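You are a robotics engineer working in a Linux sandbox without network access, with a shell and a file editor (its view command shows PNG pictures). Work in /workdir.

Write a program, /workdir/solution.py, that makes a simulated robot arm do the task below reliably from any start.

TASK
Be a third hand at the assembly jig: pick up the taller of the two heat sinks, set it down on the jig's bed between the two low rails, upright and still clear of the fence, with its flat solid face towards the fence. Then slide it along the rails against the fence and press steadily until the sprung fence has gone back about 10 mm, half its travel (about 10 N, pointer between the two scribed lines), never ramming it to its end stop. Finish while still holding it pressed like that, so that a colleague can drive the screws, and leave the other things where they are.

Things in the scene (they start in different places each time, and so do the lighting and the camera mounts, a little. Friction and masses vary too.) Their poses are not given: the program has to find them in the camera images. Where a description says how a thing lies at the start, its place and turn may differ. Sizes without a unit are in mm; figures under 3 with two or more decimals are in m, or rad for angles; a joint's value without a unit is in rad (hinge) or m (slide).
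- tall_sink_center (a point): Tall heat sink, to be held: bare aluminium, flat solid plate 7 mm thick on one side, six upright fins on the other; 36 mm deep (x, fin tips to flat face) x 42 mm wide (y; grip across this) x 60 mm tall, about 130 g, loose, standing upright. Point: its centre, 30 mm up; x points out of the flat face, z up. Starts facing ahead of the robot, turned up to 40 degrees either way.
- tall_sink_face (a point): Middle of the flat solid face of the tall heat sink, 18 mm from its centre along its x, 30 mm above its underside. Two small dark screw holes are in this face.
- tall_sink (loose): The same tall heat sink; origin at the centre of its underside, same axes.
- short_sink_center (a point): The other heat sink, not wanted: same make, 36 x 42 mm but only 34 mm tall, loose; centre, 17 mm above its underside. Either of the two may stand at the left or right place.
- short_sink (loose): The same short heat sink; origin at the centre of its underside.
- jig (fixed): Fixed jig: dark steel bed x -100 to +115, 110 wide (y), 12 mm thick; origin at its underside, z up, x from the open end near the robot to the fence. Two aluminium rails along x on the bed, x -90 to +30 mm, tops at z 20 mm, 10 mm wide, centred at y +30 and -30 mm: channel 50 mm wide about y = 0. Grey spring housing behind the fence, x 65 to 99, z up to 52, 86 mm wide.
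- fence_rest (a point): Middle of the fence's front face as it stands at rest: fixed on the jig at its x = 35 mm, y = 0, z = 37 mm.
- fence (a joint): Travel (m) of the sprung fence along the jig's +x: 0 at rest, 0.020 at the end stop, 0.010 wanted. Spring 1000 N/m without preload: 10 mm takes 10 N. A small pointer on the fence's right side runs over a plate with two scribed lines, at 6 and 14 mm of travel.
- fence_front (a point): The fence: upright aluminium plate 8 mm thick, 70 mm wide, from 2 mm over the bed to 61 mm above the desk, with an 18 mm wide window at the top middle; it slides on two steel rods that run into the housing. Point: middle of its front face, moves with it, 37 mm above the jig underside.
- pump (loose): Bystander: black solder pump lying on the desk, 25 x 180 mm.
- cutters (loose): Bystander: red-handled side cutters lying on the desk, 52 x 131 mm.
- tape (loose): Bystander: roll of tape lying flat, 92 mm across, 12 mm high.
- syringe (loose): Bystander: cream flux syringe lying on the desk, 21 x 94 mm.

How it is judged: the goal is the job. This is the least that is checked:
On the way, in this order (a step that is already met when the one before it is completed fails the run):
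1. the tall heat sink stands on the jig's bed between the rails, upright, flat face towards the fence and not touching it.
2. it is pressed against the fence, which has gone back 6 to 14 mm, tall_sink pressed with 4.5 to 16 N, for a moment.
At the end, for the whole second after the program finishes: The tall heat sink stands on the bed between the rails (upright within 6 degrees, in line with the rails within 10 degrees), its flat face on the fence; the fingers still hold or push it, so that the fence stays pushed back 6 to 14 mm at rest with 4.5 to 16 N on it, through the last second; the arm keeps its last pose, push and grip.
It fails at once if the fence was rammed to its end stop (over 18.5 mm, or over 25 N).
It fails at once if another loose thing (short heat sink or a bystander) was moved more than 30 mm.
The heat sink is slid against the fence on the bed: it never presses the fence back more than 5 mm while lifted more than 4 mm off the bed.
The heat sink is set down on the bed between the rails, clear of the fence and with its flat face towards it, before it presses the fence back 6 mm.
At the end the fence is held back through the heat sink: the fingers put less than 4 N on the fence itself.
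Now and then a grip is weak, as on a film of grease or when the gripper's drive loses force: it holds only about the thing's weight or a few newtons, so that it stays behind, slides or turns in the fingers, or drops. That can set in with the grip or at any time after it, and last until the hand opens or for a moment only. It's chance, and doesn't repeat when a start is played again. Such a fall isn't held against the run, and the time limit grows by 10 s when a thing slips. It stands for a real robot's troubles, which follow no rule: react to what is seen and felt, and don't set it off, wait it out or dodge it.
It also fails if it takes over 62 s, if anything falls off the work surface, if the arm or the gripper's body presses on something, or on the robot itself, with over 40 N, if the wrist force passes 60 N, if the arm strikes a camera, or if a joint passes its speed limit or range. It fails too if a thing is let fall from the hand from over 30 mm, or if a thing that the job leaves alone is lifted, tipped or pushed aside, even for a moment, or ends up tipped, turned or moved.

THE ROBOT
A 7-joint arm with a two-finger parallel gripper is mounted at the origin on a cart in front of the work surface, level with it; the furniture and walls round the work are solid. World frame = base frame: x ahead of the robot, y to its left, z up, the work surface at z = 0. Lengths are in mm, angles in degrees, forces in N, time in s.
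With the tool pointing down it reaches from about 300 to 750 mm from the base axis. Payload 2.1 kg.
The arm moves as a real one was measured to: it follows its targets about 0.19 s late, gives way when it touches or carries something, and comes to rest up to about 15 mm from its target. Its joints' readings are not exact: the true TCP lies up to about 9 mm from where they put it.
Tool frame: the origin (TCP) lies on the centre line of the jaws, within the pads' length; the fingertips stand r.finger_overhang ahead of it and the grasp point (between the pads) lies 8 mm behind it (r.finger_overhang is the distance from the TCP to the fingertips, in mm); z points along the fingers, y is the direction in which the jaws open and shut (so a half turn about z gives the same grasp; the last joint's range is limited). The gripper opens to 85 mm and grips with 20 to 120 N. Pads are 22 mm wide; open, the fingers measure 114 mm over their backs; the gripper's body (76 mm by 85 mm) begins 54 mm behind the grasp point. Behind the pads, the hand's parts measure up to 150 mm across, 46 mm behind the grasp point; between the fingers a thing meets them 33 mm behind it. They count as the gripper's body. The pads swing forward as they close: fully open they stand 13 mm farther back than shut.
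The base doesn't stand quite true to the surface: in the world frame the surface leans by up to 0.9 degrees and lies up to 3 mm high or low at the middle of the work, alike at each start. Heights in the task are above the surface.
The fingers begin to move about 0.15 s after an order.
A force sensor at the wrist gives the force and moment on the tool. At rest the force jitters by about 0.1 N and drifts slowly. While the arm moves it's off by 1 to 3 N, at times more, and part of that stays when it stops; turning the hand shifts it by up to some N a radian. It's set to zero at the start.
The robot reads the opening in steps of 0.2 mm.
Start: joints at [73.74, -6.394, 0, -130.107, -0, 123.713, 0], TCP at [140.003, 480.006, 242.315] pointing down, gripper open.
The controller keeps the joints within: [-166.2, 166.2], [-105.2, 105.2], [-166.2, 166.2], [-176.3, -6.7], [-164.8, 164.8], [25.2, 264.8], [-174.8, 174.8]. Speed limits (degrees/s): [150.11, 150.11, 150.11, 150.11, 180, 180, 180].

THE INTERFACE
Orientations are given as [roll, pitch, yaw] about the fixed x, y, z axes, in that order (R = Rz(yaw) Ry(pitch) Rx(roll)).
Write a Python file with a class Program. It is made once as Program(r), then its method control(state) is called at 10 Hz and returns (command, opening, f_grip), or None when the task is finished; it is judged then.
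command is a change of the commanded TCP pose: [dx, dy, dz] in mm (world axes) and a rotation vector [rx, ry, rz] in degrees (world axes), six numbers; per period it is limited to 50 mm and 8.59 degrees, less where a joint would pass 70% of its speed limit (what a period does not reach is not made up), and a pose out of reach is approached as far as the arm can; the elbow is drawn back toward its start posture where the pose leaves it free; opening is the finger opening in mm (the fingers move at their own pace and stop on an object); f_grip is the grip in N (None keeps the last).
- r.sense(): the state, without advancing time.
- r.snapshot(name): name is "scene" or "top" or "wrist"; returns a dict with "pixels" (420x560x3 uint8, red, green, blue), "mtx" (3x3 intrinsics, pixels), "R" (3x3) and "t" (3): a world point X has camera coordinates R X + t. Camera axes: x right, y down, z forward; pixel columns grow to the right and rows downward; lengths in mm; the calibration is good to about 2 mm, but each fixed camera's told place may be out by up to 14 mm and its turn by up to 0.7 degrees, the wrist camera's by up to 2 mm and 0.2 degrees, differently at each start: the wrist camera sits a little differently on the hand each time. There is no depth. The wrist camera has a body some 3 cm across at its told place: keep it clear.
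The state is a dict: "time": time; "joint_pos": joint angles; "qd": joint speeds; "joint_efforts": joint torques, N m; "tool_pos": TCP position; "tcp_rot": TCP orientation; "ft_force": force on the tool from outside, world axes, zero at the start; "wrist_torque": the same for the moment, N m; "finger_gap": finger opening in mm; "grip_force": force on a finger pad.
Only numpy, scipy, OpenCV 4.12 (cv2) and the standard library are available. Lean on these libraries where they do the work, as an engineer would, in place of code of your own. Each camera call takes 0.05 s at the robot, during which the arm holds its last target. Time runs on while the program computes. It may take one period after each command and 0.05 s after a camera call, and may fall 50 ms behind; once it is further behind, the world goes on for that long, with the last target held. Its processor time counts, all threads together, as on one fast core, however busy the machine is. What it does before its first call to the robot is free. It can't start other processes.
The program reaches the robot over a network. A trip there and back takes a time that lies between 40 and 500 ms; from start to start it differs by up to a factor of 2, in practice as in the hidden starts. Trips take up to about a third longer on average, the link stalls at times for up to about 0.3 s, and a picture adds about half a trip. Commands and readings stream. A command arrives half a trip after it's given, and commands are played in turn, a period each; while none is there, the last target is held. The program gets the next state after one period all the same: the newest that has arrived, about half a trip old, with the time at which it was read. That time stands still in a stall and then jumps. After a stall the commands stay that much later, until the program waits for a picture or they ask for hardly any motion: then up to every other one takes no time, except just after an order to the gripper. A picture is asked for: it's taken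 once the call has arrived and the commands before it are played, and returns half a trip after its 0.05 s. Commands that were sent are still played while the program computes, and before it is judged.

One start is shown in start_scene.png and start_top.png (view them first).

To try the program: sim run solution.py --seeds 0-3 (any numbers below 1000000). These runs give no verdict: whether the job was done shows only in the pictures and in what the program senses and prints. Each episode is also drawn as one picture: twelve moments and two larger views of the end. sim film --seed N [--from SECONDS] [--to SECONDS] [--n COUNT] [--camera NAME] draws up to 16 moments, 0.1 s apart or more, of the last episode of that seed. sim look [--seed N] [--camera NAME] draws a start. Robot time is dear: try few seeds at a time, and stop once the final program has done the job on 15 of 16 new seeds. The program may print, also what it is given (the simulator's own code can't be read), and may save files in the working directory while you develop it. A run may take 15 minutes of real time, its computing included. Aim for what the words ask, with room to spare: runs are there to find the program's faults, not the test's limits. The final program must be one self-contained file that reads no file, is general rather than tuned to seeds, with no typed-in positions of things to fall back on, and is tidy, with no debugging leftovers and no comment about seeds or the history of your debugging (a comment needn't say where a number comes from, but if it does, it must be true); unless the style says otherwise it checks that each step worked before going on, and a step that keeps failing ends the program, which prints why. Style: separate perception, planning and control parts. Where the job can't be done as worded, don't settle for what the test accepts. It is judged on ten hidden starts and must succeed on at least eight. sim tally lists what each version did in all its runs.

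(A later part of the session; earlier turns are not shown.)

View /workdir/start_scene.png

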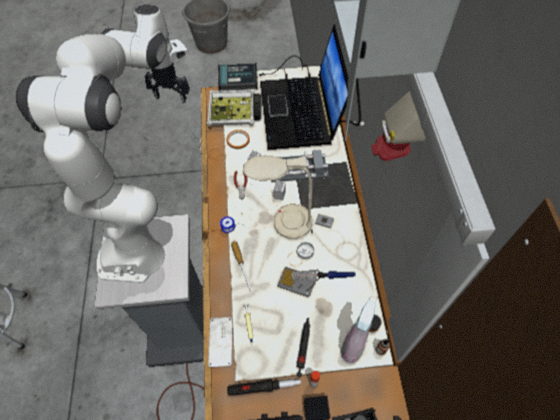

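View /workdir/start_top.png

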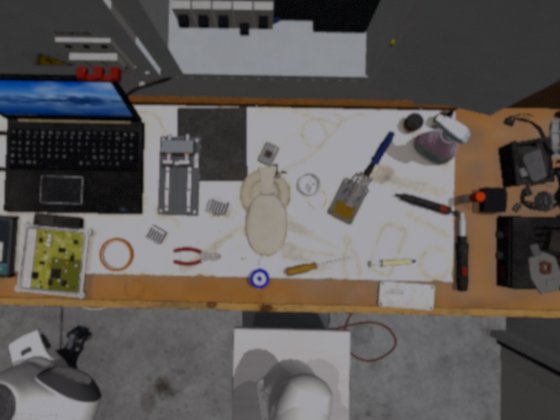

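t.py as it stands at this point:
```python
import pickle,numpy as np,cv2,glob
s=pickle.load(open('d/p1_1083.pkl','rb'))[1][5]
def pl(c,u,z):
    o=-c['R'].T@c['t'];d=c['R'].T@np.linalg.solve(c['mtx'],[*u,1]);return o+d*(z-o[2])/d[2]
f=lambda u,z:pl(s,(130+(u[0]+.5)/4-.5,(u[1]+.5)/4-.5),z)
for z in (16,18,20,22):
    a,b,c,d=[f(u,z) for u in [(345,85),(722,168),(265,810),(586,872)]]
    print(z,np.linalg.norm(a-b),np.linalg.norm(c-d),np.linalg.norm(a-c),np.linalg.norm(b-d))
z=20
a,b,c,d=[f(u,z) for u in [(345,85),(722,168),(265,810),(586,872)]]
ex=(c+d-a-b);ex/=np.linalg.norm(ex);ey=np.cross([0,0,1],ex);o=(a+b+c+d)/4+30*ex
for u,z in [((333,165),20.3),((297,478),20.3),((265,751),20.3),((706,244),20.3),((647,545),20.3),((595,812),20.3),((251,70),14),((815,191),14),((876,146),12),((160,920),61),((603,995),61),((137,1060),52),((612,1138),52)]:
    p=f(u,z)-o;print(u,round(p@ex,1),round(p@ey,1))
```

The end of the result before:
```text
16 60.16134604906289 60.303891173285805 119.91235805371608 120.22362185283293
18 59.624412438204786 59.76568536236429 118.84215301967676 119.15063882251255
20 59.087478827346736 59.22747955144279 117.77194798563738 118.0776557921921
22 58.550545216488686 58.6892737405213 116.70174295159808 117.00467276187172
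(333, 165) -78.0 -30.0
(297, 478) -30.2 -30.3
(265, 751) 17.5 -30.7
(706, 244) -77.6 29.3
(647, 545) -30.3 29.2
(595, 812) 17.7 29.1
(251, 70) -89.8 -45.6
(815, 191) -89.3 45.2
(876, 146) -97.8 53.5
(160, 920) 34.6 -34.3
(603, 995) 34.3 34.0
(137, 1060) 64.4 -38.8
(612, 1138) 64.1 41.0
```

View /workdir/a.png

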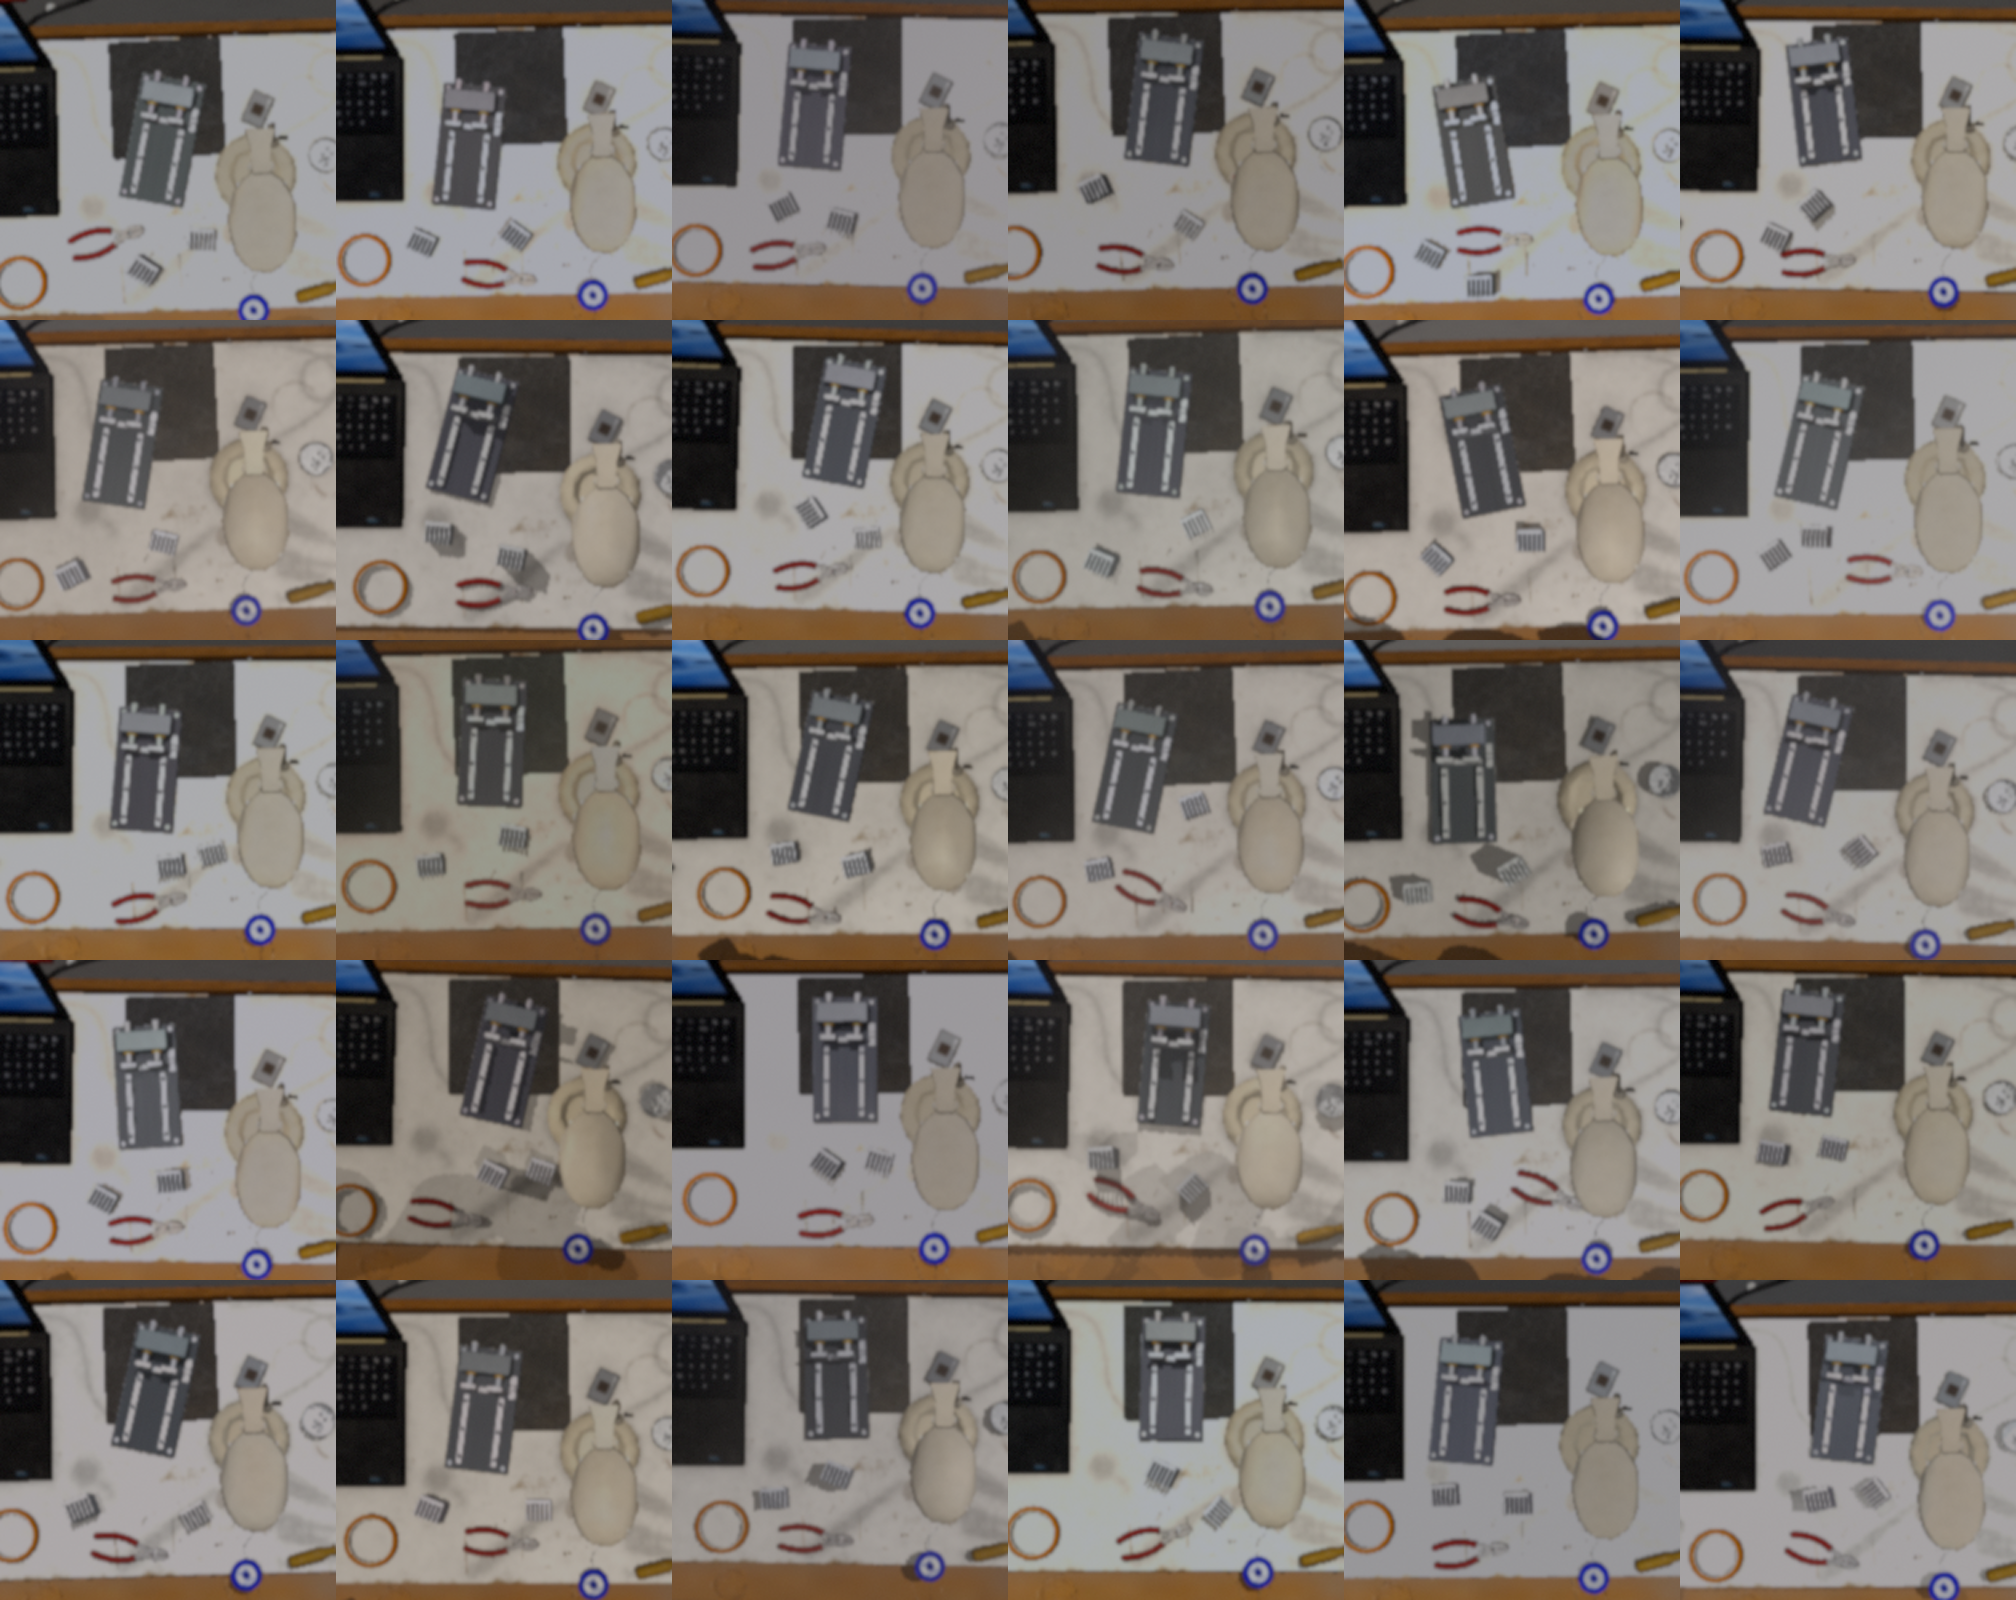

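```bash
cd /workdir; cat > perc.py <<'E'
import cv2
import numpy as np
from scipy.optimize import least_squares
from scipy.spatial.transform import Rotation

cv2.setNumThreads(1)

# ---------------------------------------------------------------- geometry (mm, degrees)

SINK_DEPTH, SINK_WIDTH, SINK_PLATE, FIN = 36.0, 42.0, 7.0, 2.6
TALL, SHORT = 60.0, 34.0
FIN_PITCH = (SINK_WIDTH - FIN) / 5
BED_TOP, RAIL_TOP, FENCE_REST = 12.0, 20.0, 35.0


def pose(xyz=(0, 0, 0), roll=0.0, pitch=0.0, yaw=0.0):
    T = np.eye(4)
    T[:3, :3] = Rotation.from_euler("xyz", [roll, pitch, yaw], degrees=True).as_matrix()
    T[:3, 3] = xyz
    return T


def inv(T):
    return np.linalg.inv(T)


def apply(T, points):
    return np.asarray(points, float) @ T[:3, :3].T + T[:3, 3]


def angles(T):
    return Rotation.from_matrix(T[:3, :3]).as_euler("xyz", degrees=True)


def tilt(T):
    return np.degrees(np.arccos(np.clip(T[2, 2], -1, 1)))


# ---------------------------------------------------------------- perception

class EdgeModel:
    """Points on a thing's edges, each with the direction to the edge's brighter side."""

    def __init__(self):
        self.points, self.normals = np.zeros((0, 3)), np.zeros((0, 3))
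        self.tangents, self.signed = np.zeros((0, 3)), np.zeros(0, bool)

    def _add(self, points, normals, tangents, signed):
        self.points = np.vstack([self.points, points])
        self.normals = np.vstack([self.normals, np.broadcast_to(normals, points.shape)])
        self.tangents = np.vstack([self.tangents, np.broadcast_to(tangents, points.shape)])
        self.signed = np.r_[self.signed, np.full(len(points), signed)]

    def line(self, a, b, normal, step, signed=True):
        a, b = np.array(a, float), np.array(b, float)
        length = np.linalg.norm(b - a)
        n = max(1, round(length / step))
        self._add(a + np.outer((np.arange(n) + 0.5) / n, b - a), normal, (b - a) / length, signed)

    def disc(self, centre, radius, bright):
        a = np.arange(8) * np.pi / 4
        out = np.c_[np.cos(a), np.sin(a), 0 * a]
        self._add(centre + radius * out, -out if bright else out, np.cross([0, 0, 1], out), True)


def sink_model():
    """The comb that is a heat sink's top; the origin is the middle of the top."""
    m = EdgeModel()
    tip, face, side = -SINK_DEPTH / 2, SINK_DEPTH / 2, SINK_WIDTH / 2
    root = face - SINK_PLATE
    for i in range(6):
        lo = -side + i * FIN_PITCH
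        hi = lo + FIN
        m.line((tip + 1, lo, 0), (face - 1 if i == 0 else root - 1, lo, 0), (0, 1, 0), 3, i > 0)
        m.line((tip + 1, hi, 0), (face - 1 if i == 5 else root - 1, hi, 0), (0, -1, 0), 3, i < 5)
        m.line((tip, lo + 0.6, 0), (tip, hi - 0.6, 0), (1, 0, 0), 0.7)
        if i < 5:
            m.line((root, hi + 0.8, 0), (root, lo + FIN_PITCH - 0.8, 0), (1, 0, 0), 0.9)
    m.line((face, -side + 1, 0), (face, side - 1, 0), (-1, 0, 0), 2, False)
    return m


def jig_model():
    """The rails' tops with their screws, in the jig's frame."""
    m = EdgeModel()
    for y in (-30, 30):
        for s in (-1, 1):
            m.line((-88, y + 5 * s, RAIL_TOP), (28, y + 5 * s, RAIL_TOP), (0, -s, 0), 4)
            m.line((-30 + 60 * s, y - 4, RAIL_TOP), (-30 + 60 * s, y + 4, RAIL_TOP), (-s, 0, 0), 1.5)
        for x in (-78, -30, 18):
            m.disc((x, y, RAIL_TOP), 3.0, bright=False)
    return m


SINK_EDGES, JIG_EDGES = sink_model(), jig_model()


class View:
    """One picture with its camera."""

    def __init__(self, shot):
        self.grey = cv2.cvtColor(shot["pixels"], cv2.COLOR_RGB2GRAY).astype(np.float32)
        self.smooth = cv2.GaussianBlur(self.grey, (0, 0), 0.7)
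        self.P = shot["mtx"] @ np.c_[shot["R"], shot["t"]]
        self.camera = np.eye(4)
        self.camera[:3] = np.c_[shot["R"].T, -shot["R"].T @ shot["t"]]

    def project(self, points):
        h = points @ self.P[:, :3].T + self.P[:, 3]
        return h[:, :2] / h[:, 2:]

    def edge_map(self, plane, corner, size, cell):
        """Gradients, evened out in strength, of the picture laid flat on the xy plane of a pose."""
        to_plane = np.array([[cell, 0, corner[0]], [0, cell, corner[1]], [0, 0, 0], [0, 0, 1]])
        flat = cv2.warpPerspective(self.grey, self.P @ plane @ to_plane, size,
                                   flags=cv2.INTER_LINEAR | cv2.WARP_INVERSE_MAP)
        flat = cv2.GaussianBlur(np.log(flat + 8), (0, 0), 0.7)
        gx, gy = (cv2.Sobel(flat, cv2.CV_32F, *d, scale=1 / 8) for d in ((1, 0), (0, 1)))
        norm = np.sqrt(gx * gx + gy * gy + 0.015 ** 2)
        return gx / norm, gy / norm

    def find_edges(self, model, T, reach):
        """For each model point: the picture's edge within `reach` pixels across it, if any."""
        points = apply(T, model.points)
        uv = self.project(points)
        along = self.project(points + model.tangents @ T[:3, :3].T) - uv
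        bright = self.project(points + model.normals @ T[:3, :3].T) - uv
        along /= np.linalg.norm(along, axis=1, keepdims=True)
        across = np.c_[-along[:, 1], along[:, 0]]
        across *= np.sign(np.sum(across * bright, axis=1, keepdims=True))
        offsets = np.arange(-reach - 1, reach + 1.01, 0.5)
        at = (uv[:, None] + offsets[:, None] * across[:, None]).astype(np.float32)
        profile = cv2.remap(self.smooth, at[..., 0], at[..., 1], cv2.INTER_LINEAR,
                            borderMode=cv2.BORDER_REPLICATE)
        slope, offsets = profile[:, 2:] - profile[:, :-2], offsets[1:-1]
        slope = np.where(model.signed[:, None], slope, np.abs(slope))
        left, mid, right = slope[:, :-2], slope[:, 1:-1], slope[:, 2:]
        offsets = offsets[1:-1]
        peak = (mid >= left) & (mid > right) & (mid > 1.2 + 0.01 * profile[:, 2:-2])
        merit = peak * np.sqrt(np.abs(mid)) * np.exp(-0.5 * (offsets / reach) ** 2)
        pick = np.arange(len(uv)), merit.argmax(axis=1)
        l, m, r = left[pick], mid[pick], right[pick]
        shift = offsets[pick[1]] + 0.25 * np.clip((r - l) / np.maximum(2 * m - l - r, 1e-6), -1, 1)
        inside = np.all((uv > 2) & (uv < np.array(self.grey.shape[::-1]) - 3), axis=1)
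        return uv + shift[:, None] * across, across, peak[pick] & inside


def search(view, model, plane, x_range, y_range, yaws, cell, count):
    """Best places and turns of a flat model on a plane, as (score, pose), by correlation."""
    points, normals = model.points[model.signed], model.normals[model.signed]
    height = points[0, 2]
    half = int(np.linalg.norm(points[:, :2], axis=1).max() / cell) + 2
    corner = np.array([x_range[0], y_range[0]]) - half * cell
    size = tuple(int(np.ptp(r) / cell) + 2 * half + 1 for r in (x_range, y_range))
    maps = view.edge_map(plane @ pose((0, 0, height)), corner, size, cell)
    scores = []
    for yaw in yaws:
        turn = pose(yaw=yaw)
        cols, rows = np.rint(apply(turn, points)[:, :2] / cell + half).astype(int).T
        total = 0
        for gradient, weight in zip(maps, apply(turn, normals).T):
            kernel = np.zeros((2 * half + 1,) * 2, np.float32)
            np.add.at(kernel, (rows, cols), weight / len(points))
            total = total + cv2.matchTemplate(gradient, kernel, cv2.TM_CCORR)
        scores.append(total)
    best, turn = np.max(scores, axis=0), np.argmax(scores, axis=0)
    found = []
    for _ in range(count):
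        _, score, _, (col, row) = cv2.minMaxLoc(best)
        place = (x_range[0] + col * cell, y_range[0] + row * cell, 0)
        found.append((score, plane @ pose(place, yaw=yaws[turn[row, col]])))
        cv2.circle(best, (col, row), int(30 / cell), -1, -1)
    return found


def refine(views, model, start, freedom, reaches=(3, 2, 1.5)):
    """Fit a pose to the pictures' edges. `freedom` is the expected error of `start` along and
    about its own axes. Returns the pose and the share of the model's edges that were seen."""
    def moved(x):
        return start @ pose(x[:3], *x[3:])

    def misses(x, matches):
        points = apply(moved(x), model.points)
        return np.concatenate([np.sum((v.project(points) - uv) * across, axis=1)[ok]
                               for v, (uv, across, ok) in zip(views, matches)])

    x = np.zeros(6)
    for reach in reaches:
        matches = [v.find_edges(model, moved(x), reach) for v in views]
        x = least_squares(lambda y: np.r_[misses(y, matches), y / freedom], x, loss="cauchy",
                          f_scale=0.35 * reach, max_nfev=8).x
    matches = [v.find_edges(model, moved(x), 1.5) for v in views]
    return moved(x), np.sum(np.abs(misses(x, matches)) < 0.8) / (len(views) * len(model.points))
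E
cat > t.py <<'E'
import pickle,time,sys
from perc import *
np.set_printoptions(precision=1,suppress=True)
def draw(im,v,m,T,c):
    for u in v.project(apply(T,m.points)): cv2.circle(im,tuple(np.rint((u+.5)*2-.5).astype(int).tolist()),1,c,-1)
out=[]
for f in ['1081','1080','1083']:
    sn=pickle.load(open(f'd/p1_{f}.pkl','rb'))[1]
    print(f)
    for k,s in enumerate(sn[1:]):
        v=View(s);im=cv2.resize(s['pixels'][...,::-1],None,fx=2,fy=2);t=time.process_time()
        if k in(0,3,4):
            (sc,T),=search(v,JIG_EDGES,pose(),(480,720),(170,430),np.arange(-30,31,2.),2,1)
            T,q=refine([v],JIG_EDGES,T,np.array([10,10,10,1,1,5.]))
            print(k,'jig',round(sc,2),round(q,2),T[:3,3],angles(T),round(time.process_time()-t,2));draw(im,v,JIG_EDGES,T,(0,0,255))
        if k<3:
          for h in (34,60):
            for sc,T in search(v,SINK_EDGES,pose((0,0,h)),(290,540),(120,470),np.arange(-48,49,4.),1,3):
                T,q=refine([v],SINK_EDGES,T,np.array([10,10,30,1,1,5.]),(2,2,1.5))
                print(k,'   ',h,round(sc,2),round(q,2),T[:3,3],angles(T),round(time.process_time()-t,2))
                if q>.5:draw(im,v,SINK_EDGES,T,(0,255,0))
        if k in(0,2):out.append(im)
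cv2.imwrite('a.png',np.vstack([np.hstack(out[i:i+2])[:660] for i in (0,2,4)]))
E
OMP_NUM_THREADS=1 python3 t.py
```

```text
1081
0 jig 0.88 0.95 [614.8 233.8   2.7] [ -0.5  -0.9 -13.9] 0.11
0     34 0.9 0.97 [415.  395.3  50.9] [ 0.1  0.  20.3] 0.47
0     34 0.55 0.85 [450.1 170.1  31.9] [  0.1  -1.7 -56. ] 0.49
0     34 0.3 0.24 [542.1 274.5   8.6] [  0.    0.1 -13.3] 0.52
0     60 0.97 0.97 [414.9 395.3  51. ] [ 0.1  0.  20.3] 0.71
0     60 0.39 0.68 [456.5 175.   33.2] [  0.1  -0.3 -56.1] 0.74
0     60 0.29 0.16 [378.5 475.3  41. ] [ -0.   -0.1 -41.8] 0.79
1     34 0.78 0.88 [415.6 397.   54.1] [-0.1 13.9 20.8] 0.27
1     34 0.66 0.98 [449.6 171.9  33. ] [  0.1  -1.  -56.1] 0.3
1     34 0.36 0.37 [466.1 182.7   8.2] [ -0.3  -7.3 -51.6] 0.34
1     60 0.98 0.93 [413.7 396.3  56.1] [-4.2 -0.  20.4] 0.54
1     60 0.42 0.8 [442.7 168.5  34.2] [  0.1  -0.5 -56.2] 0.58
1     60 0.35 0.34 [424.3 366.9  59.7] [-0.1  0.  21.3] 0.61
2     34 0.81 0.85 [412.4 398.5  51.9] [-0.1  0.1 20.6] 0.19
2     34 0.43 0.71 [447.4 173.2  34. ] [  0.2  -1.4 -55.9] 0.22
2     34 0.35 0.25 [426.7 379.9  28.6] [ 0.4  0.1 21.1] 0.26
2     60 0.97 0.84 [412.3 398.4  52.1] [-0.1  0.2 20.7] 0.43
2     60 0.31 0.21 [524.9 397.2  61.7] [ -0.3   0.1 -19.1] 0.47
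2     60 0.31 0.2 [320.8 121.7  62.6] [ -0.1  -0.1 -22.2] 0.5
3 jig 0.89 0.85 [612.9 233.8   1.2] [ -0.9  -1.4 -13.7] 0.09
4 jig 0.92 0.88 [611.8 233.9   1. ] [ -0.4  -0.8 -13.8] 0.08
1080
0 jig 0.87 1.0 [599.4 283.8   0.7] [-0.9 -0.8 12.8] 0.08
0     34 0.87 0.95 [437.6 268.   56.9] [  0.   -5.9 -28.1] 0.3
0     34 0.86 0.91 [372.3 145.6  35.5] [  0.2  -0.3 -12.6] 0.32
0     34 0.31 0.32 [452.5 295.6  56.8] [  0.   -0.1 -28.4] 0.36
0     60 0.9 0.95 [437.6 268.   57. ] [  0.   -4.9 -28. ] 0.54
0     60 0.67 0.92 [373.3 158.6  59.6] [  7.1  -1.4 -12.1] 0.58
0     60 0.32 0.19 [508.7 250.4  73.3] [ 0.1 -0.1 13.5] 0.63
1     34 0.75 0.98 [436.4 269.9  58.6] [ -0.1  -1.7 -28.1] 0.21
1     34 0.45 0.24 [375.9 171.2  36.3] [  0.1  -0.1 -12.3] 0.23
1     34 0.34 0.26 [423.6 284.4  32.1] [ -0.2  -0.  -37.1] 0.26
1     60 0.97 0.98 [436.3 270.   58.8] [ -0.1  -1.5 -28.2] 0.46
1     60 0.35 0.19 [376.1 190.1  58.9] [ -0.4  -0.1 -12.6] 0.49
1     60 0.32 0.18 [347.4 466.2  55.7] [-0.1 -0.1 48.6] 0.54
2     34 0.93 0.97 [369.6 145.8  33.3] [ -0.2  -0.4 -12.2] 0.19
2     34 0.7 0.8 [430.9 263.2  58.2] [ -0.   -0.2 -28. ] 0.22
2     34 0.36 0.22 [520.3 244.8  14.6] [ 0.  -0.  13.5] 0.26
2     60 0.93 0.93 [434.6 270.1  58.3] [  0.   -0.2 -28. ] 0.45
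2     60 0.51 0.65 [376.5 144.7  34.1] [ -0.1  -0.1 -12.2] 0.49
2     60 0.31 0.2 [410.6 248.1  54.7] [ -0.   -0.1 -31.6] 0.53
3 jig 0.86 0.97 [596.7 283.9  -0.5] [-1.  -0.4 12.9] 0.1
4 jig 0.86 0.96 [596.  283.8  -1.2] [-0.9 -0.4 13. ] 0.1
1083
0 jig 0.87 0.99 [564.6 267.4  -0.2] [ -0.3  -1.  -11.9] 0.09
0     34 0.96 0.95 [407.9 174.3  29.8] [  0.2  -3.3 -45.9] 0.3
0     34 0.8 0.85 [407.5 390.8  51.9] [  0.1   0.  -49.8] 0.32
0     34 0.31 0.33 [385.2 154.5  34.1] [ -0.   -0.  -46.5] 0.33
0     60 0.77 0.85 [407.5 390.8  52.1] [  0.1   0.  -49.8] 0.43
0     60 0.76 0.81 [413.5 181.2  33.5] [  1.5  -3.6 -46.1] 0.45
0     60 0.33 0.18 [481.8 307.5  51.3] [  0.   -0.1 -11.7] 0.46
1     34 0.95 0.9 [406.9 175.7  31.4] [  0.3  -1.2 -46.5] 0.14
1     34 0.73 0.9 [406.2 391.5  55.4] [  0.2  -0.2 -49.8] 0.17
1     34 0.37 0.18 [515.1 424.8  37.1] [ 0.1  0.  -2. ] 0.2
1     60 0.83 0.9 [406.2 391.5  55.5] [  0.2  -0.2 -49.8] 0.34
1     60 0.58 0.77 [412.4 182.2  32.8] [  0.6  -0.8 -46.6] 0.35
1     60 0.35 0.22 [472.4 324.3  51.9] [ -0.1   0.1 -11.7] 0.37
2     34 0.95 0.96 [405.6 176.3  31.3] [  0.   -1.1 -46.3] 0.13
2     34 0.71 0.99 [405.1 393.2  52.4] [  0.4  -0.3 -49.4] 0.15
2     34 0.39 0.27 [402.9 370.9  35.7] [ -0.   -0.1 -49.1] 0.18
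2     60 0.88 0.98 [405.1 393.   52.8] [  0.3  -0.4 -49.4] 0.3
2     60 0.54 0.8 [399.8 171.2  32.2] [  0.1  -1.  -46.3] 0.33
2     60 0.34 0.22 [467.4 306.8  62.6] [ -0.    0.3 -12.4] 0.36
3 jig 0.85 0.99 [562.2 267.2  -1.6] [ -0.3  -0.6 -11.8] 0.07
4 jig 0.84 0.97 [561.5 266.9  -2.2] [ -0.6  -0.8 -11.7] 0.06
```

```bash
cd /workdir; python3 - <<'E'
s=open('perc.py').read()
a=s.index("    x = np.zeros(6)\n    for reach")
s=s[:a]+'''    x = np.zeros(6)
    for reach in reaches:
        matches = [v.find_edges(model, moved(x), reach) for v in views]
        for _ in range(2):
            weight = 2 / np.hypot(1, misses(x, matches) / (0.3 * reach)) ** 1.5
            x = least_squares(lambda y: np.r_[weight * misses(y, matches), y / freedom], x,
                              max_nfev=3).x
    matches = [v.find_edges(model, moved(x), 1.5) for v in views]
    return moved(x), np.sum(np.abs(misses(x, matches)) < 0.9) / (len(views) * len(model.points))


def find_jig(view, guess=None):
    """The jig's pose, looked for near a guess or else all over the work area; None if not seen."""
    if guess is None:
        start = search(view, JIG_EDGES, pose(), *JIG_AREA, np.arange(-45, 46, 2.0), 2, 1)[0][1]
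    else:
        start = search(view, JIG_EDGES, guess, (-8, 8), (-8, 8), np.arange(-2, 3, 1.0), 1, 1)[0][1]
    jig, seen = refine([view], JIG_EDGES, start, np.array([5, 5, 5, 0.5, 0.5, 2]), (4, 2, 1.5))
    return jig if seen > 0.4 else None


def find_sinks(view, plane, area, heights, yaws):
    """Poses of the tops of the upright heat sinks in an area of a plane, best seen first."""
    found = []
    for height in heights:
        for score, start in search(view, SINK_EDGES, plane @ pose((0, 0, height)), *area, yaws, 1, 3):
            if score > 0.35:
                top, seen = refine([view], SINK_EDGES, start, np.array([10, 10, 20, 0.5, 0.5, 4]))
                if seen > 0.6:
                    found.append((score + seen, top))
    sinks = []
    for _, top in sorted(found, key=lambda f: -f[0]):
        if all(np.linalg.norm((top - other)[:2, 3]) > 35 for other in sinks):
            sinks.append(top)
    return sinks


def find_held_sink(view, expected):
    """The top of the sink between the pads, which may have slid or turned along them."""
    gx, gy = (cv2.Sobel(np.log(view.smooth + 8), cv2.CV_32F, *d, scale=1 / 8) for d in ((1, 0), (0, 1)))
    gradient = np.dstack([gx, gy]) / np.sqrt(gx * gx + gy * gy + 0.008 ** 2)[..., None]
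    gradient = cv2.GaussianBlur(gradient, (0, 0), 1.0)
    points, normals = (a[SINK_EDGES.signed] for a in (SINK_EDGES.points, SINK_EDGES.normals))

    def best_of(centre, xs, ys, zs, pitches):
        shifts = np.stack(np.meshgrid(xs, ys, zs), -1).reshape(-1, 3) @ centre[:3, :3].T
        best = (-1, None)
        for pitch in pitches:
            T = centre @ pose(pitch=pitch)
            at = apply(T, points)
            bright = view.project(at + normals @ T[:3, :3].T) - view.project(at)
            bright /= np.linalg.norm(bright, axis=1, keepdims=True)
            uv = view.project((at + shifts[:, None]).reshape(-1, 3)).astype(np.float32)
            met = cv2.remap(gradient, uv.reshape(len(shifts), -1, 2), None, cv2.INTER_LINEAR)
            scores = np.einsum("spk,pk->s", met, bright)
            if scores.max() > best[0]:
                T[:3, 3] += shifts[scores.argmax()]
                best = (scores.max(), T)
        return best[1]

    near = (np.arange(-4, 4.1), np.arange(-3, 3.1, 0.75), np.arange(-6, 6.1, 1.5), (-3, 0, 3))
    far = (np.arange(-21, 22, 1.5), np.arange(-2, 2.1), np.arange(-42, 13, 2), np.arange(-35, 36, 7))
    for grid in (near, far):
        start = best_of(expected, *grid)
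        if start is not None:
            top, seen = refine([view], SINK_EDGES, start, np.array([3, 3, 3, 1, 4, 2]), (4, 3, 2))
            if seen > 0.6:
                return top
    return None
'''
s=s.replace('''FENCE_REST = 12.0, 20.0, 35.0
''','''FENCE_REST = 12.0, 20.0, 35.0
SINK_AREA = ((280, 560), (100, 480))    # x and y ranges of the bench that are searched
JIG_AREA = ((440, 740), (130, 470))
''')
open('perc.py','w').write(s)
E
cat > rest.py <<'E'


# ---------------------------------------------------------------- planning

HAND_DOWN = pose(roll=180)
SURVEY_POSES = [pose(p) @ HAND_DOWN for p in ((455, 290, 250), (500, 340, 230), (420, 260, 220))]
LAMP_SIDE = 240.0       # right of this y the wrist comes near the desk lamp's head
FINGER_BACK = 14.5      # from a pad's face to the back of its finger
SET_DOWN_X = -20.0      # sink centre on the jig: well inside the rails, 37 mm short of the fence
WANTED_TRAVEL = 10.0


def level(T):
    """The same place and heading, without tilt."""
    return pose(T[:3, 3], yaw=angles(T)[2])


def raised(T, height):
    return pose((0, 0, height)) @ T


def clear_of_lamp(hand):
    """Lean a raised hand to the left, about its TCP, where it is beside the lamp."""
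    leaned = pose(roll=-7 * np.clip((LAMP_SIDE - hand[1, 3]) / 50, 0, 1)) @ hand
    leaned[:3, 3] = hand[:3, 3]
    return leaned


def outline(top):
    """Points all over a sink's top."""
    x, y = np.meshgrid(np.linspace(-0.5, 0.5, 13) * SINK_DEPTH, np.linspace(-0.5, 0.5, 13) * SINK_WIDTH)
    return apply(top, np.c_[x.ravel(), y.ravel(), 0 * x.ravel()])


def plan_grasp(top, short):
    """Hand pose and opening for a grip across the sink's width that spares the short sink."""
    room = np.inf
    if short is not None:
        points = apply(inv(top), outline(short))
        room = np.min(np.abs(points[np.abs(points[:, 0]) < 20, 1]), initial=np.inf)
    opening = 2 * (room - FINGER_BACK - 5)
    if opening < 54:                    # no room beside it: keep the fingertips above it
        return top @ pose((-1, 0, -14)) @ HAND_DOWN, 64.0
    return top @ pose((-1, 0, -30)) @ HAND_DOWN, min(opening, 64.0)


def on_jig(jig, x, lift=0.0):
    """Pose of the sink's top when it stands in the channel, centred at x."""
    return jig @ pose((x, 0, BED_TOP + TALL + lift))


def in_channel(jig, top):
    local = inv(jig) @ top
    x, y, z = local[:3, 3]
    return -75 < x < FENCE_REST and abs(y) < 6 and abs(z - BED_TOP - TALL) < 4.5 and tilt(local) < 8


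def fence_travel(jig, top):
    """How far the sink's flat face is beyond the fence's place of rest."""
    return apply(inv(jig) @ top, (SINK_DEPTH / 2, 0, -35))[0] - FENCE_REST


def plan_lift(jig, top, short):
    """How far to raise the sink so that its way to the jig passes over everything."""
    start, goal = top[:2, 3], on_jig(jig, SET_DOWN_X)[:2, 3]
    way = np.linspace(start, goal, 40)
    past_short = short is None or np.linalg.norm(way - short[:2, 3], axis=1).min() < 65
    return (SHORT if past_short else RAIL_TOP) + 13


# ---------------------------------------------------------------- control

class Failed(Exception):
    """A step cannot be done."""


class Slipped(Exception):
    """The sink is not held as it should be."""


def difference(a, b):
    """Shift and rotation vector, in world axes, that take pose b to pose a."""
    turn = Rotation.from_matrix(a[:3, :3] @ b[:3, :3].T)
    return np.r_[a[:3, 3] - b[:3, 3], turn.as_rotvec(degrees=True)]


def shifted(T, d):
    out = T.copy()
    out[:3, 3] += d[:3]
    out[:3, :3] = Rotation.from_rotvec(d[3:], degrees=True).as_matrix() @ T[:3, :3]
    return out


class Arm:
    """Motions, written as generators that yield one command a period.

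    The soft arm stops short of its targets, so a trim, integrated from the pose error, is
    added to the wanted pose."""

    LAG = 4             # periods from a command to the reading that shows it
    GAIN = 0.16
    GRIP = 70.0

    def __init__(self, state):
        self.state, self.fresh = state, True
        self.sent = self.measured
        self.wanted = deque([self.sent] * (self.LAG + 1), maxlen=self.LAG + 1)
        self.forces = deque([state["ft_force"]], maxlen=3)
        self.trim = np.zeros(6)
        self.opening = 85.0

    def update(self, state):
        self.fresh = state["time"] > self.state["time"]
        self.state = state
        self.forces.append(state["ft_force"])

    @property
    def measured(self):
        return pose(self.state["tool_pos"], *self.state["tcp_rot"])

    @property
    def force(self):
        return np.mean(self.forces, axis=0)

    @property
    def target(self):
        return self.wanted[-1]

    def step(self, wanted, trimming=0.0):
        """One period; `trimming` weighs, per axis, how much of the pose error is integrated."""
        if self.fresh:
            error = np.clip(difference(self.wanted[0], self.measured), -4, 4)
            self.trim += self.GAIN * error * trimming
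        limit = np.array([35, 35, 20, 6, 6, 6])
        self.trim = np.clip(self.trim, -limit, limit)
        self.wanted.append(wanted)
        goal = shifted(wanted, self.trim)
        command, self.sent = difference(goal, self.sent), goal
        yield command, self.opening, self.GRIP

    def wait(self, periods, trimming=0.0):
        for _ in range(periods):
            yield from self.step(self.target, trimming)

    def path(self, goal, speed):
        """Poses, one a period, of a smooth straight move at a mean speed in mm/s."""
        start, d = self.target, difference(goal, self.target)
        seconds = max(np.linalg.norm(d[:3]) / speed, np.linalg.norm(d[3:]) / 40)
        n = int(seconds * 10) + 3
        return [shifted(start, d * (0.5 - 0.5 * np.cos(np.pi * (i + 1) / n))) for i in range(n)]

    def move(self, goal, speed, trimming=0.0, guard=None):
        for wanted in self.path(goal, speed):
            yield from self.step(wanted, trimming)
            if guard:
                guard()

    def settle(self, tolerance, periods, guard=None):
        """Trim until the hand is at its target, or the periods are used up."""
        yield from self.wait(self.LAG)
        for _ in range(periods):
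            error = difference(self.target, self.measured)
            if np.abs(error[:3]).max() < tolerance and np.abs(error[3:]).max() < tolerance:
                return
            yield from self.wait(1, 1.0)
            if guard:
                guard()

    def halt(self):
        """Give up the present target for the place where the hand is."""
        self.wanted.extend([self.measured] * len(self.wanted))
        self.trim = np.zeros(6)
        yield from self.wait(self.LAG)

    def fingers(self, opening):
        """Move the fingers and wait until they stand still."""
        self.opening = opening
        yield from self.wait(self.LAG + 1)
        gaps = []
        while len(gaps) < 20 and (len(gaps) < 3 or np.ptp(gaps[-3:]) > 0.3):
            yield from self.wait(1)
            if self.fresh:
                gaps.append(self.state["finger_gap"])


SIDEWAYS = np.array([1, 1, 0, 1, 1, 1])


class Program:
    ATTEMPTS = 4

    def __init__(self, r):
        self.r = r
        self.arm = Arm(r.sense())
        self.camera_to_hand = None
        self.jig = self.sink = self.short = None    # the sinks' poses are those of their tops
        self.held = self.gripped = None             # the sink in the hand: now, and when gripped
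        self.script = self.job()

    def control(self, state):
        self.arm.update(state)
        try:
            return next(self.script, None)
        except Failed as reason:
            print(f"Stopped: {reason}")
            return None

    def job(self):
        yield from self.survey()
        for _ in range(self.ATTEMPTS):
            try:
                yield from self.grasp()
                if not in_channel(self.jig, self.sink):
                    yield from self.carry()
                yield from self.set_down()
                yield from self.press()
                return
            except Slipped as reason:
                print(f"Gripping again: {reason}")
                yield from self.let_go()
        raise Failed(f"the sink was lost in each of {self.ATTEMPTS} grips")

    # -- looking

    def look(self):
        """A wrist picture, and the hand's pose when it was taken."""
        view = View(self.r.snapshot("wrist"))
        if self.camera_to_hand is None:
            self.arm.update(self.r.sense())
            self.camera_to_hand = inv(view.camera) @ self.arm.measured
        return view, view.camera @ self.camera_to_hand

    def survey(self):
        for place in SURVEY_POSES:
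            yield from self.arm.move(place, 190)
            yield from self.arm.wait(6)
            view, _ = self.look()
            jig = find_jig(view)
            self.jig = self.jig if jig is None else jig
            for top in find_sinks(view, pose(), SINK_AREA, (TALL, SHORT), np.arange(-88, 89, 4.0))[:2]:
                if top[2, 3] > (TALL + SHORT) / 2 - 2:
                    self.sink = top
                else:
                    self.short = top
            if all(thing is not None for thing in (self.jig, self.sink, self.short)):
                return
        if self.jig is None or self.sink is None:
            raise Failed("the jig or the tall heat sink was not seen")

    def check_hold(self, with_jig=False):
        """Measure how the sink sits in the hand, and where it is on the jig."""
        self.check_gap()
        view, hand = self.look()
        top = find_held_sink(view, hand @ self.held)
        if top is None:
            raise Slipped("the sink is not seen between the fingers")
        self.sink, self.held = top, inv(hand) @ top
        if with_jig:
            jig = find_jig(view, self.jig)
            self.jig = self.jig if jig is None else jig
        if self.gripped is None:
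            self.gripped = self.held
        slip = difference(self.held, self.gripped)
        if np.linalg.norm(slip[:3]) > 4 or np.linalg.norm(slip[3:]) > 6:
            raise Slipped("the sink has moved in the fingers")

    def check_gap(self):
        if abs(self.arm.state["finger_gap"] - SINK_WIDTH) > 5:
            raise Slipped("the fingers are not on the sink's sides")

    def hand_for(self, top):
        return top @ inv(self.held)

    # -- the steps of the job

    def grasp(self):
        arm = self.arm
        hand, arm.opening = plan_grasp(level(self.sink), self.short)
        above = level(self.sink) @ pose((0, 0, 28)) @ HAND_DOWN
        yield from arm.move(clear_of_lamp(above), 140)
        yield from arm.wait(5)
        view, _ = self.look()
        seen = find_sinks(view, level(self.sink), ((-15, 15), (-15, 15)), (0,), np.arange(-8, 9, 2.0))
        if not seen:
            raise Slipped("the sink is not where it was expected")
        self.sink = seen[0]
        hand, arm.opening = plan_grasp(level(self.sink), self.short)
        yield from arm.move(clear_of_lamp(level(self.sink) @ pose((-1, 0, 18)) @ HAND_DOWN), 40)
        yield from arm.settle(2.0, 15)
        yield from arm.move(hand, 45, SIDEWAYS)
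        yield from arm.settle(1.2, 15)
        yield from arm.fingers(0.0)
        self.held, self.gripped = inv(arm.measured) @ self.sink, None
        self.held[1, 3] = 0
        self.check_hold()

    def carry(self):
        arm = self.arm
        lift = plan_lift(self.jig, self.sink, self.short)
        yield from arm.move(clear_of_lamp(raised(arm.target, lift + 3)), 50, guard=self.check_gap)
        yield from arm.settle(3.0, 8, self.check_gap)
        self.check_hold()
        yield from arm.move(self.hand_for(on_jig(self.jig, SET_DOWN_X, lift - BED_TOP + 2)), 100,
                            guard=self.check_gap)
        yield from arm.wait(4)
        self.check_hold(with_jig=True)
        yield from arm.move(self.hand_for(on_jig(self.jig, SET_DOWN_X, 13)), 30, SIDEWAYS)
        yield from arm.settle(1.0, 25, self.check_gap)

    def set_down(self):
        arm = self.arm
        self.free_force = arm.force
        x = min((inv(self.jig) @ arm.target @ self.held)[0, 3], 5)
        yield from arm.move(self.hand_for(on_jig(self.jig, x, 0)), 18, SIDEWAYS)
        for _ in range(30):
            if (arm.force - self.free_force)[2] > 2.5:
                break
            arm.trim[2] -= 0.5
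            yield from arm.wait(1, SIDEWAYS)
        yield from self.slide([arm.target] * 5)
        self.check_hold(with_jig=True)
        if not in_channel(self.jig, self.sink):
            raise Failed("the sink is not on the bed")

    def slide(self, path):
        """Follow a path on the bed, bearing down lightly."""
        arm = self.arm
        for wanted in path:
            load = arm.force - self.free_force
            if arm.fresh:
                arm.trim[2] += np.clip(0.08 * (load[2] - 4), -0.4, 0.6)
            if -load @ self.jig[:3, 0] > 18:
                raise Failed("too much force")
            yield from arm.step(wanted, SIDEWAYS)
            self.check_gap()

    def press(self):
        arm = self.arm
        touch = FENCE_REST - SINK_DEPTH / 2
        yield from self.slide(arm.path(self.hand_for(on_jig(self.jig, touch - 4)), 20))
        yield from self.slide([arm.target] * 5)
        self.check_hold(with_jig=True)
        for _ in range(3):
            yield from self.slide(arm.path(self.hand_for(on_jig(self.jig, touch + WANTED_TRAVEL)), 8))
            yield from self.slide([arm.target] * 20)
            yield from arm.wait(6)
            self.check_hold(with_jig=True)
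            travel = fence_travel(self.jig, self.sink)
            push = (self.free_force - arm.force) @ self.jig[:3, 0]
            if abs(travel - WANTED_TRAVEL) < 1.5:
                print(f"Holding: fence back {travel:.1f} mm, push {push:.1f} N")
                return
        raise Failed("travel")

    def let_go(self):
        raise Failed("slip")
        yield
E
cat > dbg_tail.py <<'E'


import pickle, os, time
np.set_printoptions(precision=1, suppress=True, linewidth=200)
_P = Program
class Program(_P):
    def __init__(s, r):
        s.log, s.shots = [], []
        class R:
            def sense(_): return r.sense()
            def snapshot(_, n):
                d = r.snapshot(n); s.shots.append(dict(d, time=r.sense()['time'], jig=s.jig, sink=s.sink, held=s.held, c2h=s.camera_to_hand)); return d
        super().__init__(R())
    def stack(s):
        g, n = s.script, []
        while g is not None and hasattr(g, 'gi_code'): n.append(g.gi_code.co_name); g = g.gi_yieldfrom
        return '/'.join(n[1:-1])
    def check_hold(s, *a, **k):
        try: return super().check_hold(*a, **k)
        finally:
            L = inv(s.jig) @ s.sink
            print(f"{s.arm.state['time']:.1f} held", s.held[:3, 3], angles(s.held @ HAND_DOWN), 'onjig', L[:3, 3], angles(L), 'F', s.arm.force, 'gap', round(s.arm.state['finger_gap'], 1), round(s.arm.state['grip_force']))
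    def survey(s):
        yield from super().survey()
        print('jig', s.jig[:3, 3], angles(s.jig), 'tall', s.sink[:3, 3], angles(s.sink)[2].round(), 'short', None if s.short is None else s.short[:3, 3])
    def control(s, st):
        c = super().control(st)
        s.log.append((st, s.arm.target, s.arm.trim.copy(), s.stack()))
        if c is None or 61 < st['time'] < 61.3:
            key = f"{s.shots[0]['pixels'].sum() % 100000}"; print('log', key)
            pickle.dump((s.log, s.shots), open(f'd/r_{key}.pkl', 'wb'))
        return c
E
cat > mk.sh <<'E'
(cat head.py perc.py rest.py) > solution.py; cat solution.py dbg_tail.py > dbg.py
E
cat > head.py <<'E'
"""Set the tall heat sink on the jig, slide it against the sprung fence and hold it there.

Perception fits edge models of the sinks and the jig to wrist pictures. Planning turns those
poses into hand poses. Control moves the arm, checks each step and grips again after a slip.
"""
from collections import deque

E
sh mk.sh; sim run dbg.py --seeds 0,2
```

```text
seed 0: ran (30.89 s, 1.01 s of it while the program computed)
  peaks (forces smoothed over 0.04 s; joint_speed as a share of its limit): {'wrist_N': 7.43, 'joint_speed': 0.13}
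  printed:
    jig [614.6 234.1   2.4] [ -0.3  -0.8 -13.8] tall [415.1 395.9  51.8] 20.0 short [449.5 171.7  34.6]
    10.6 held [ -0.9   0.8 -31. ] [-0.1  0.5  0.1] onjig [-234.9  111.2   59.5] [ 0.6 -0.2 34.7] F [ 0.7 -0.5  0.1] gap 41.8 20
    13.0 held [ -0.9   0.8 -31. ] [-0.1  0.6  0.1] onjig [-232.8  114.1   88.3] [ 0.7 -0.3 34.7] F [ 0.7 -0.4 -1. ] gap 41.8 20
    16.3 held [ -1.    0.8 -31. ] [-0.   0.5  0.1] onjig [-18.9  -0.1  98.1] [0.1 0.3 0.8] F [ 0.9 -1.1 -1. ] gap 41.8 20
    21.1 held [ -1.    0.8 -31.7] [-0.1  0.4  0.1] onjig [-17.5   0.6  71.6] [0.1 0.3 0.2] F [ 0.7 -0.8  2.1] gap 41.8 21
    23.9 held [ -1.7   0.8 -34. ] [-0.5 -0.3  0.2] onjig [13.6  1.2 72.2] [ 0.   0.2 -0.7] F [-0.1 -0.9  2.1] gap 41.8 20
    29.2 held [ -5.8   0.7 -39.7] [-0.4 -0.   0.2] onjig [21.7  0.3 71.9] [0. 0. 0.] F [-4.3 -0.2  3.4] gap 41.8 20
    Gripping again: the sink has moved in the fingers
    Stopped: slip
    log 9506
seed 2: ran (35.76 s, 1.23 s of it while the program computed)
  peaks (forces smoothed over 0.04 s; joint_speed as a share of its limit): {'wrist_N': 10.86, 'joint_speed': 0.3}
  printed:
    jig [564.  267.7   0.3] [ -0.2  -0.6 -11.8] tall [407.7 391.6  51.2] -50.0 short [407.8 175.   29.9]
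    11.7 held [  0.7   1.3 -28.9] [-0.1  1.6  0.1] onjig [-182.9   88.3   58.8] [  0.1  -0.7 -38.1] F [-0.2 -0.  -0.4] gap 41.4 72
    14.2 held [  0.7   1.2 -28.9] [-0.1  1.4  0.1] onjig [-182.2   90.4   87.2] [ -0.2  -0.4 -38.1] F [-0.3  0.  -1.4] gap 41.4 72
    17.0 held [  0.6   1.2 -29. ] [0.1 1.  0.1] onjig [-20.6   0.7  98.2] [ 0.4  0.6 -1.7] F [-0.1 -0.5 -1.3] gap 41.4 71
    22.5 held [  0.7   1.2 -29. ] [0.1 1.2 0. ] onjig [-19.    1.1  72.1] [-0.1 -0.7  0.3] F [-0.9  0.1  2.3] gap 41.4 72
    25.3 held [  0.6   1.2 -29. ] [-0.2  1.   0.2] onjig [16.6 -0.1 72.5] [-0.7 -0.1  0.2] F [-1.2  0.4  3.3] gap 41.4 72
    30.4 held [  0.6   1.2 -29. ] [-0.2  1.   0.2] onjig [23.2 -0.2 72.5] [ 0.1  0.9 -0.1] F [-7.3  1.1  3.3] gap 41.4 72
    33.9 held [  0.5   1.2 -29. ] [-0.1  0.8  0.1] onjig [26.4 -0.1 72.1] [0.3 0.7 0.2] F [-10.6   1.4   3.6] gap 41.4 72
    Holding: fence back 8.9 mm, push 10.3 N
    log 91729
seed 0 drawn, picture: /workdir/pics/film_6_0.png
seed 2 drawn, picture: /workdir/pics/film_6_2.png
2 run
```

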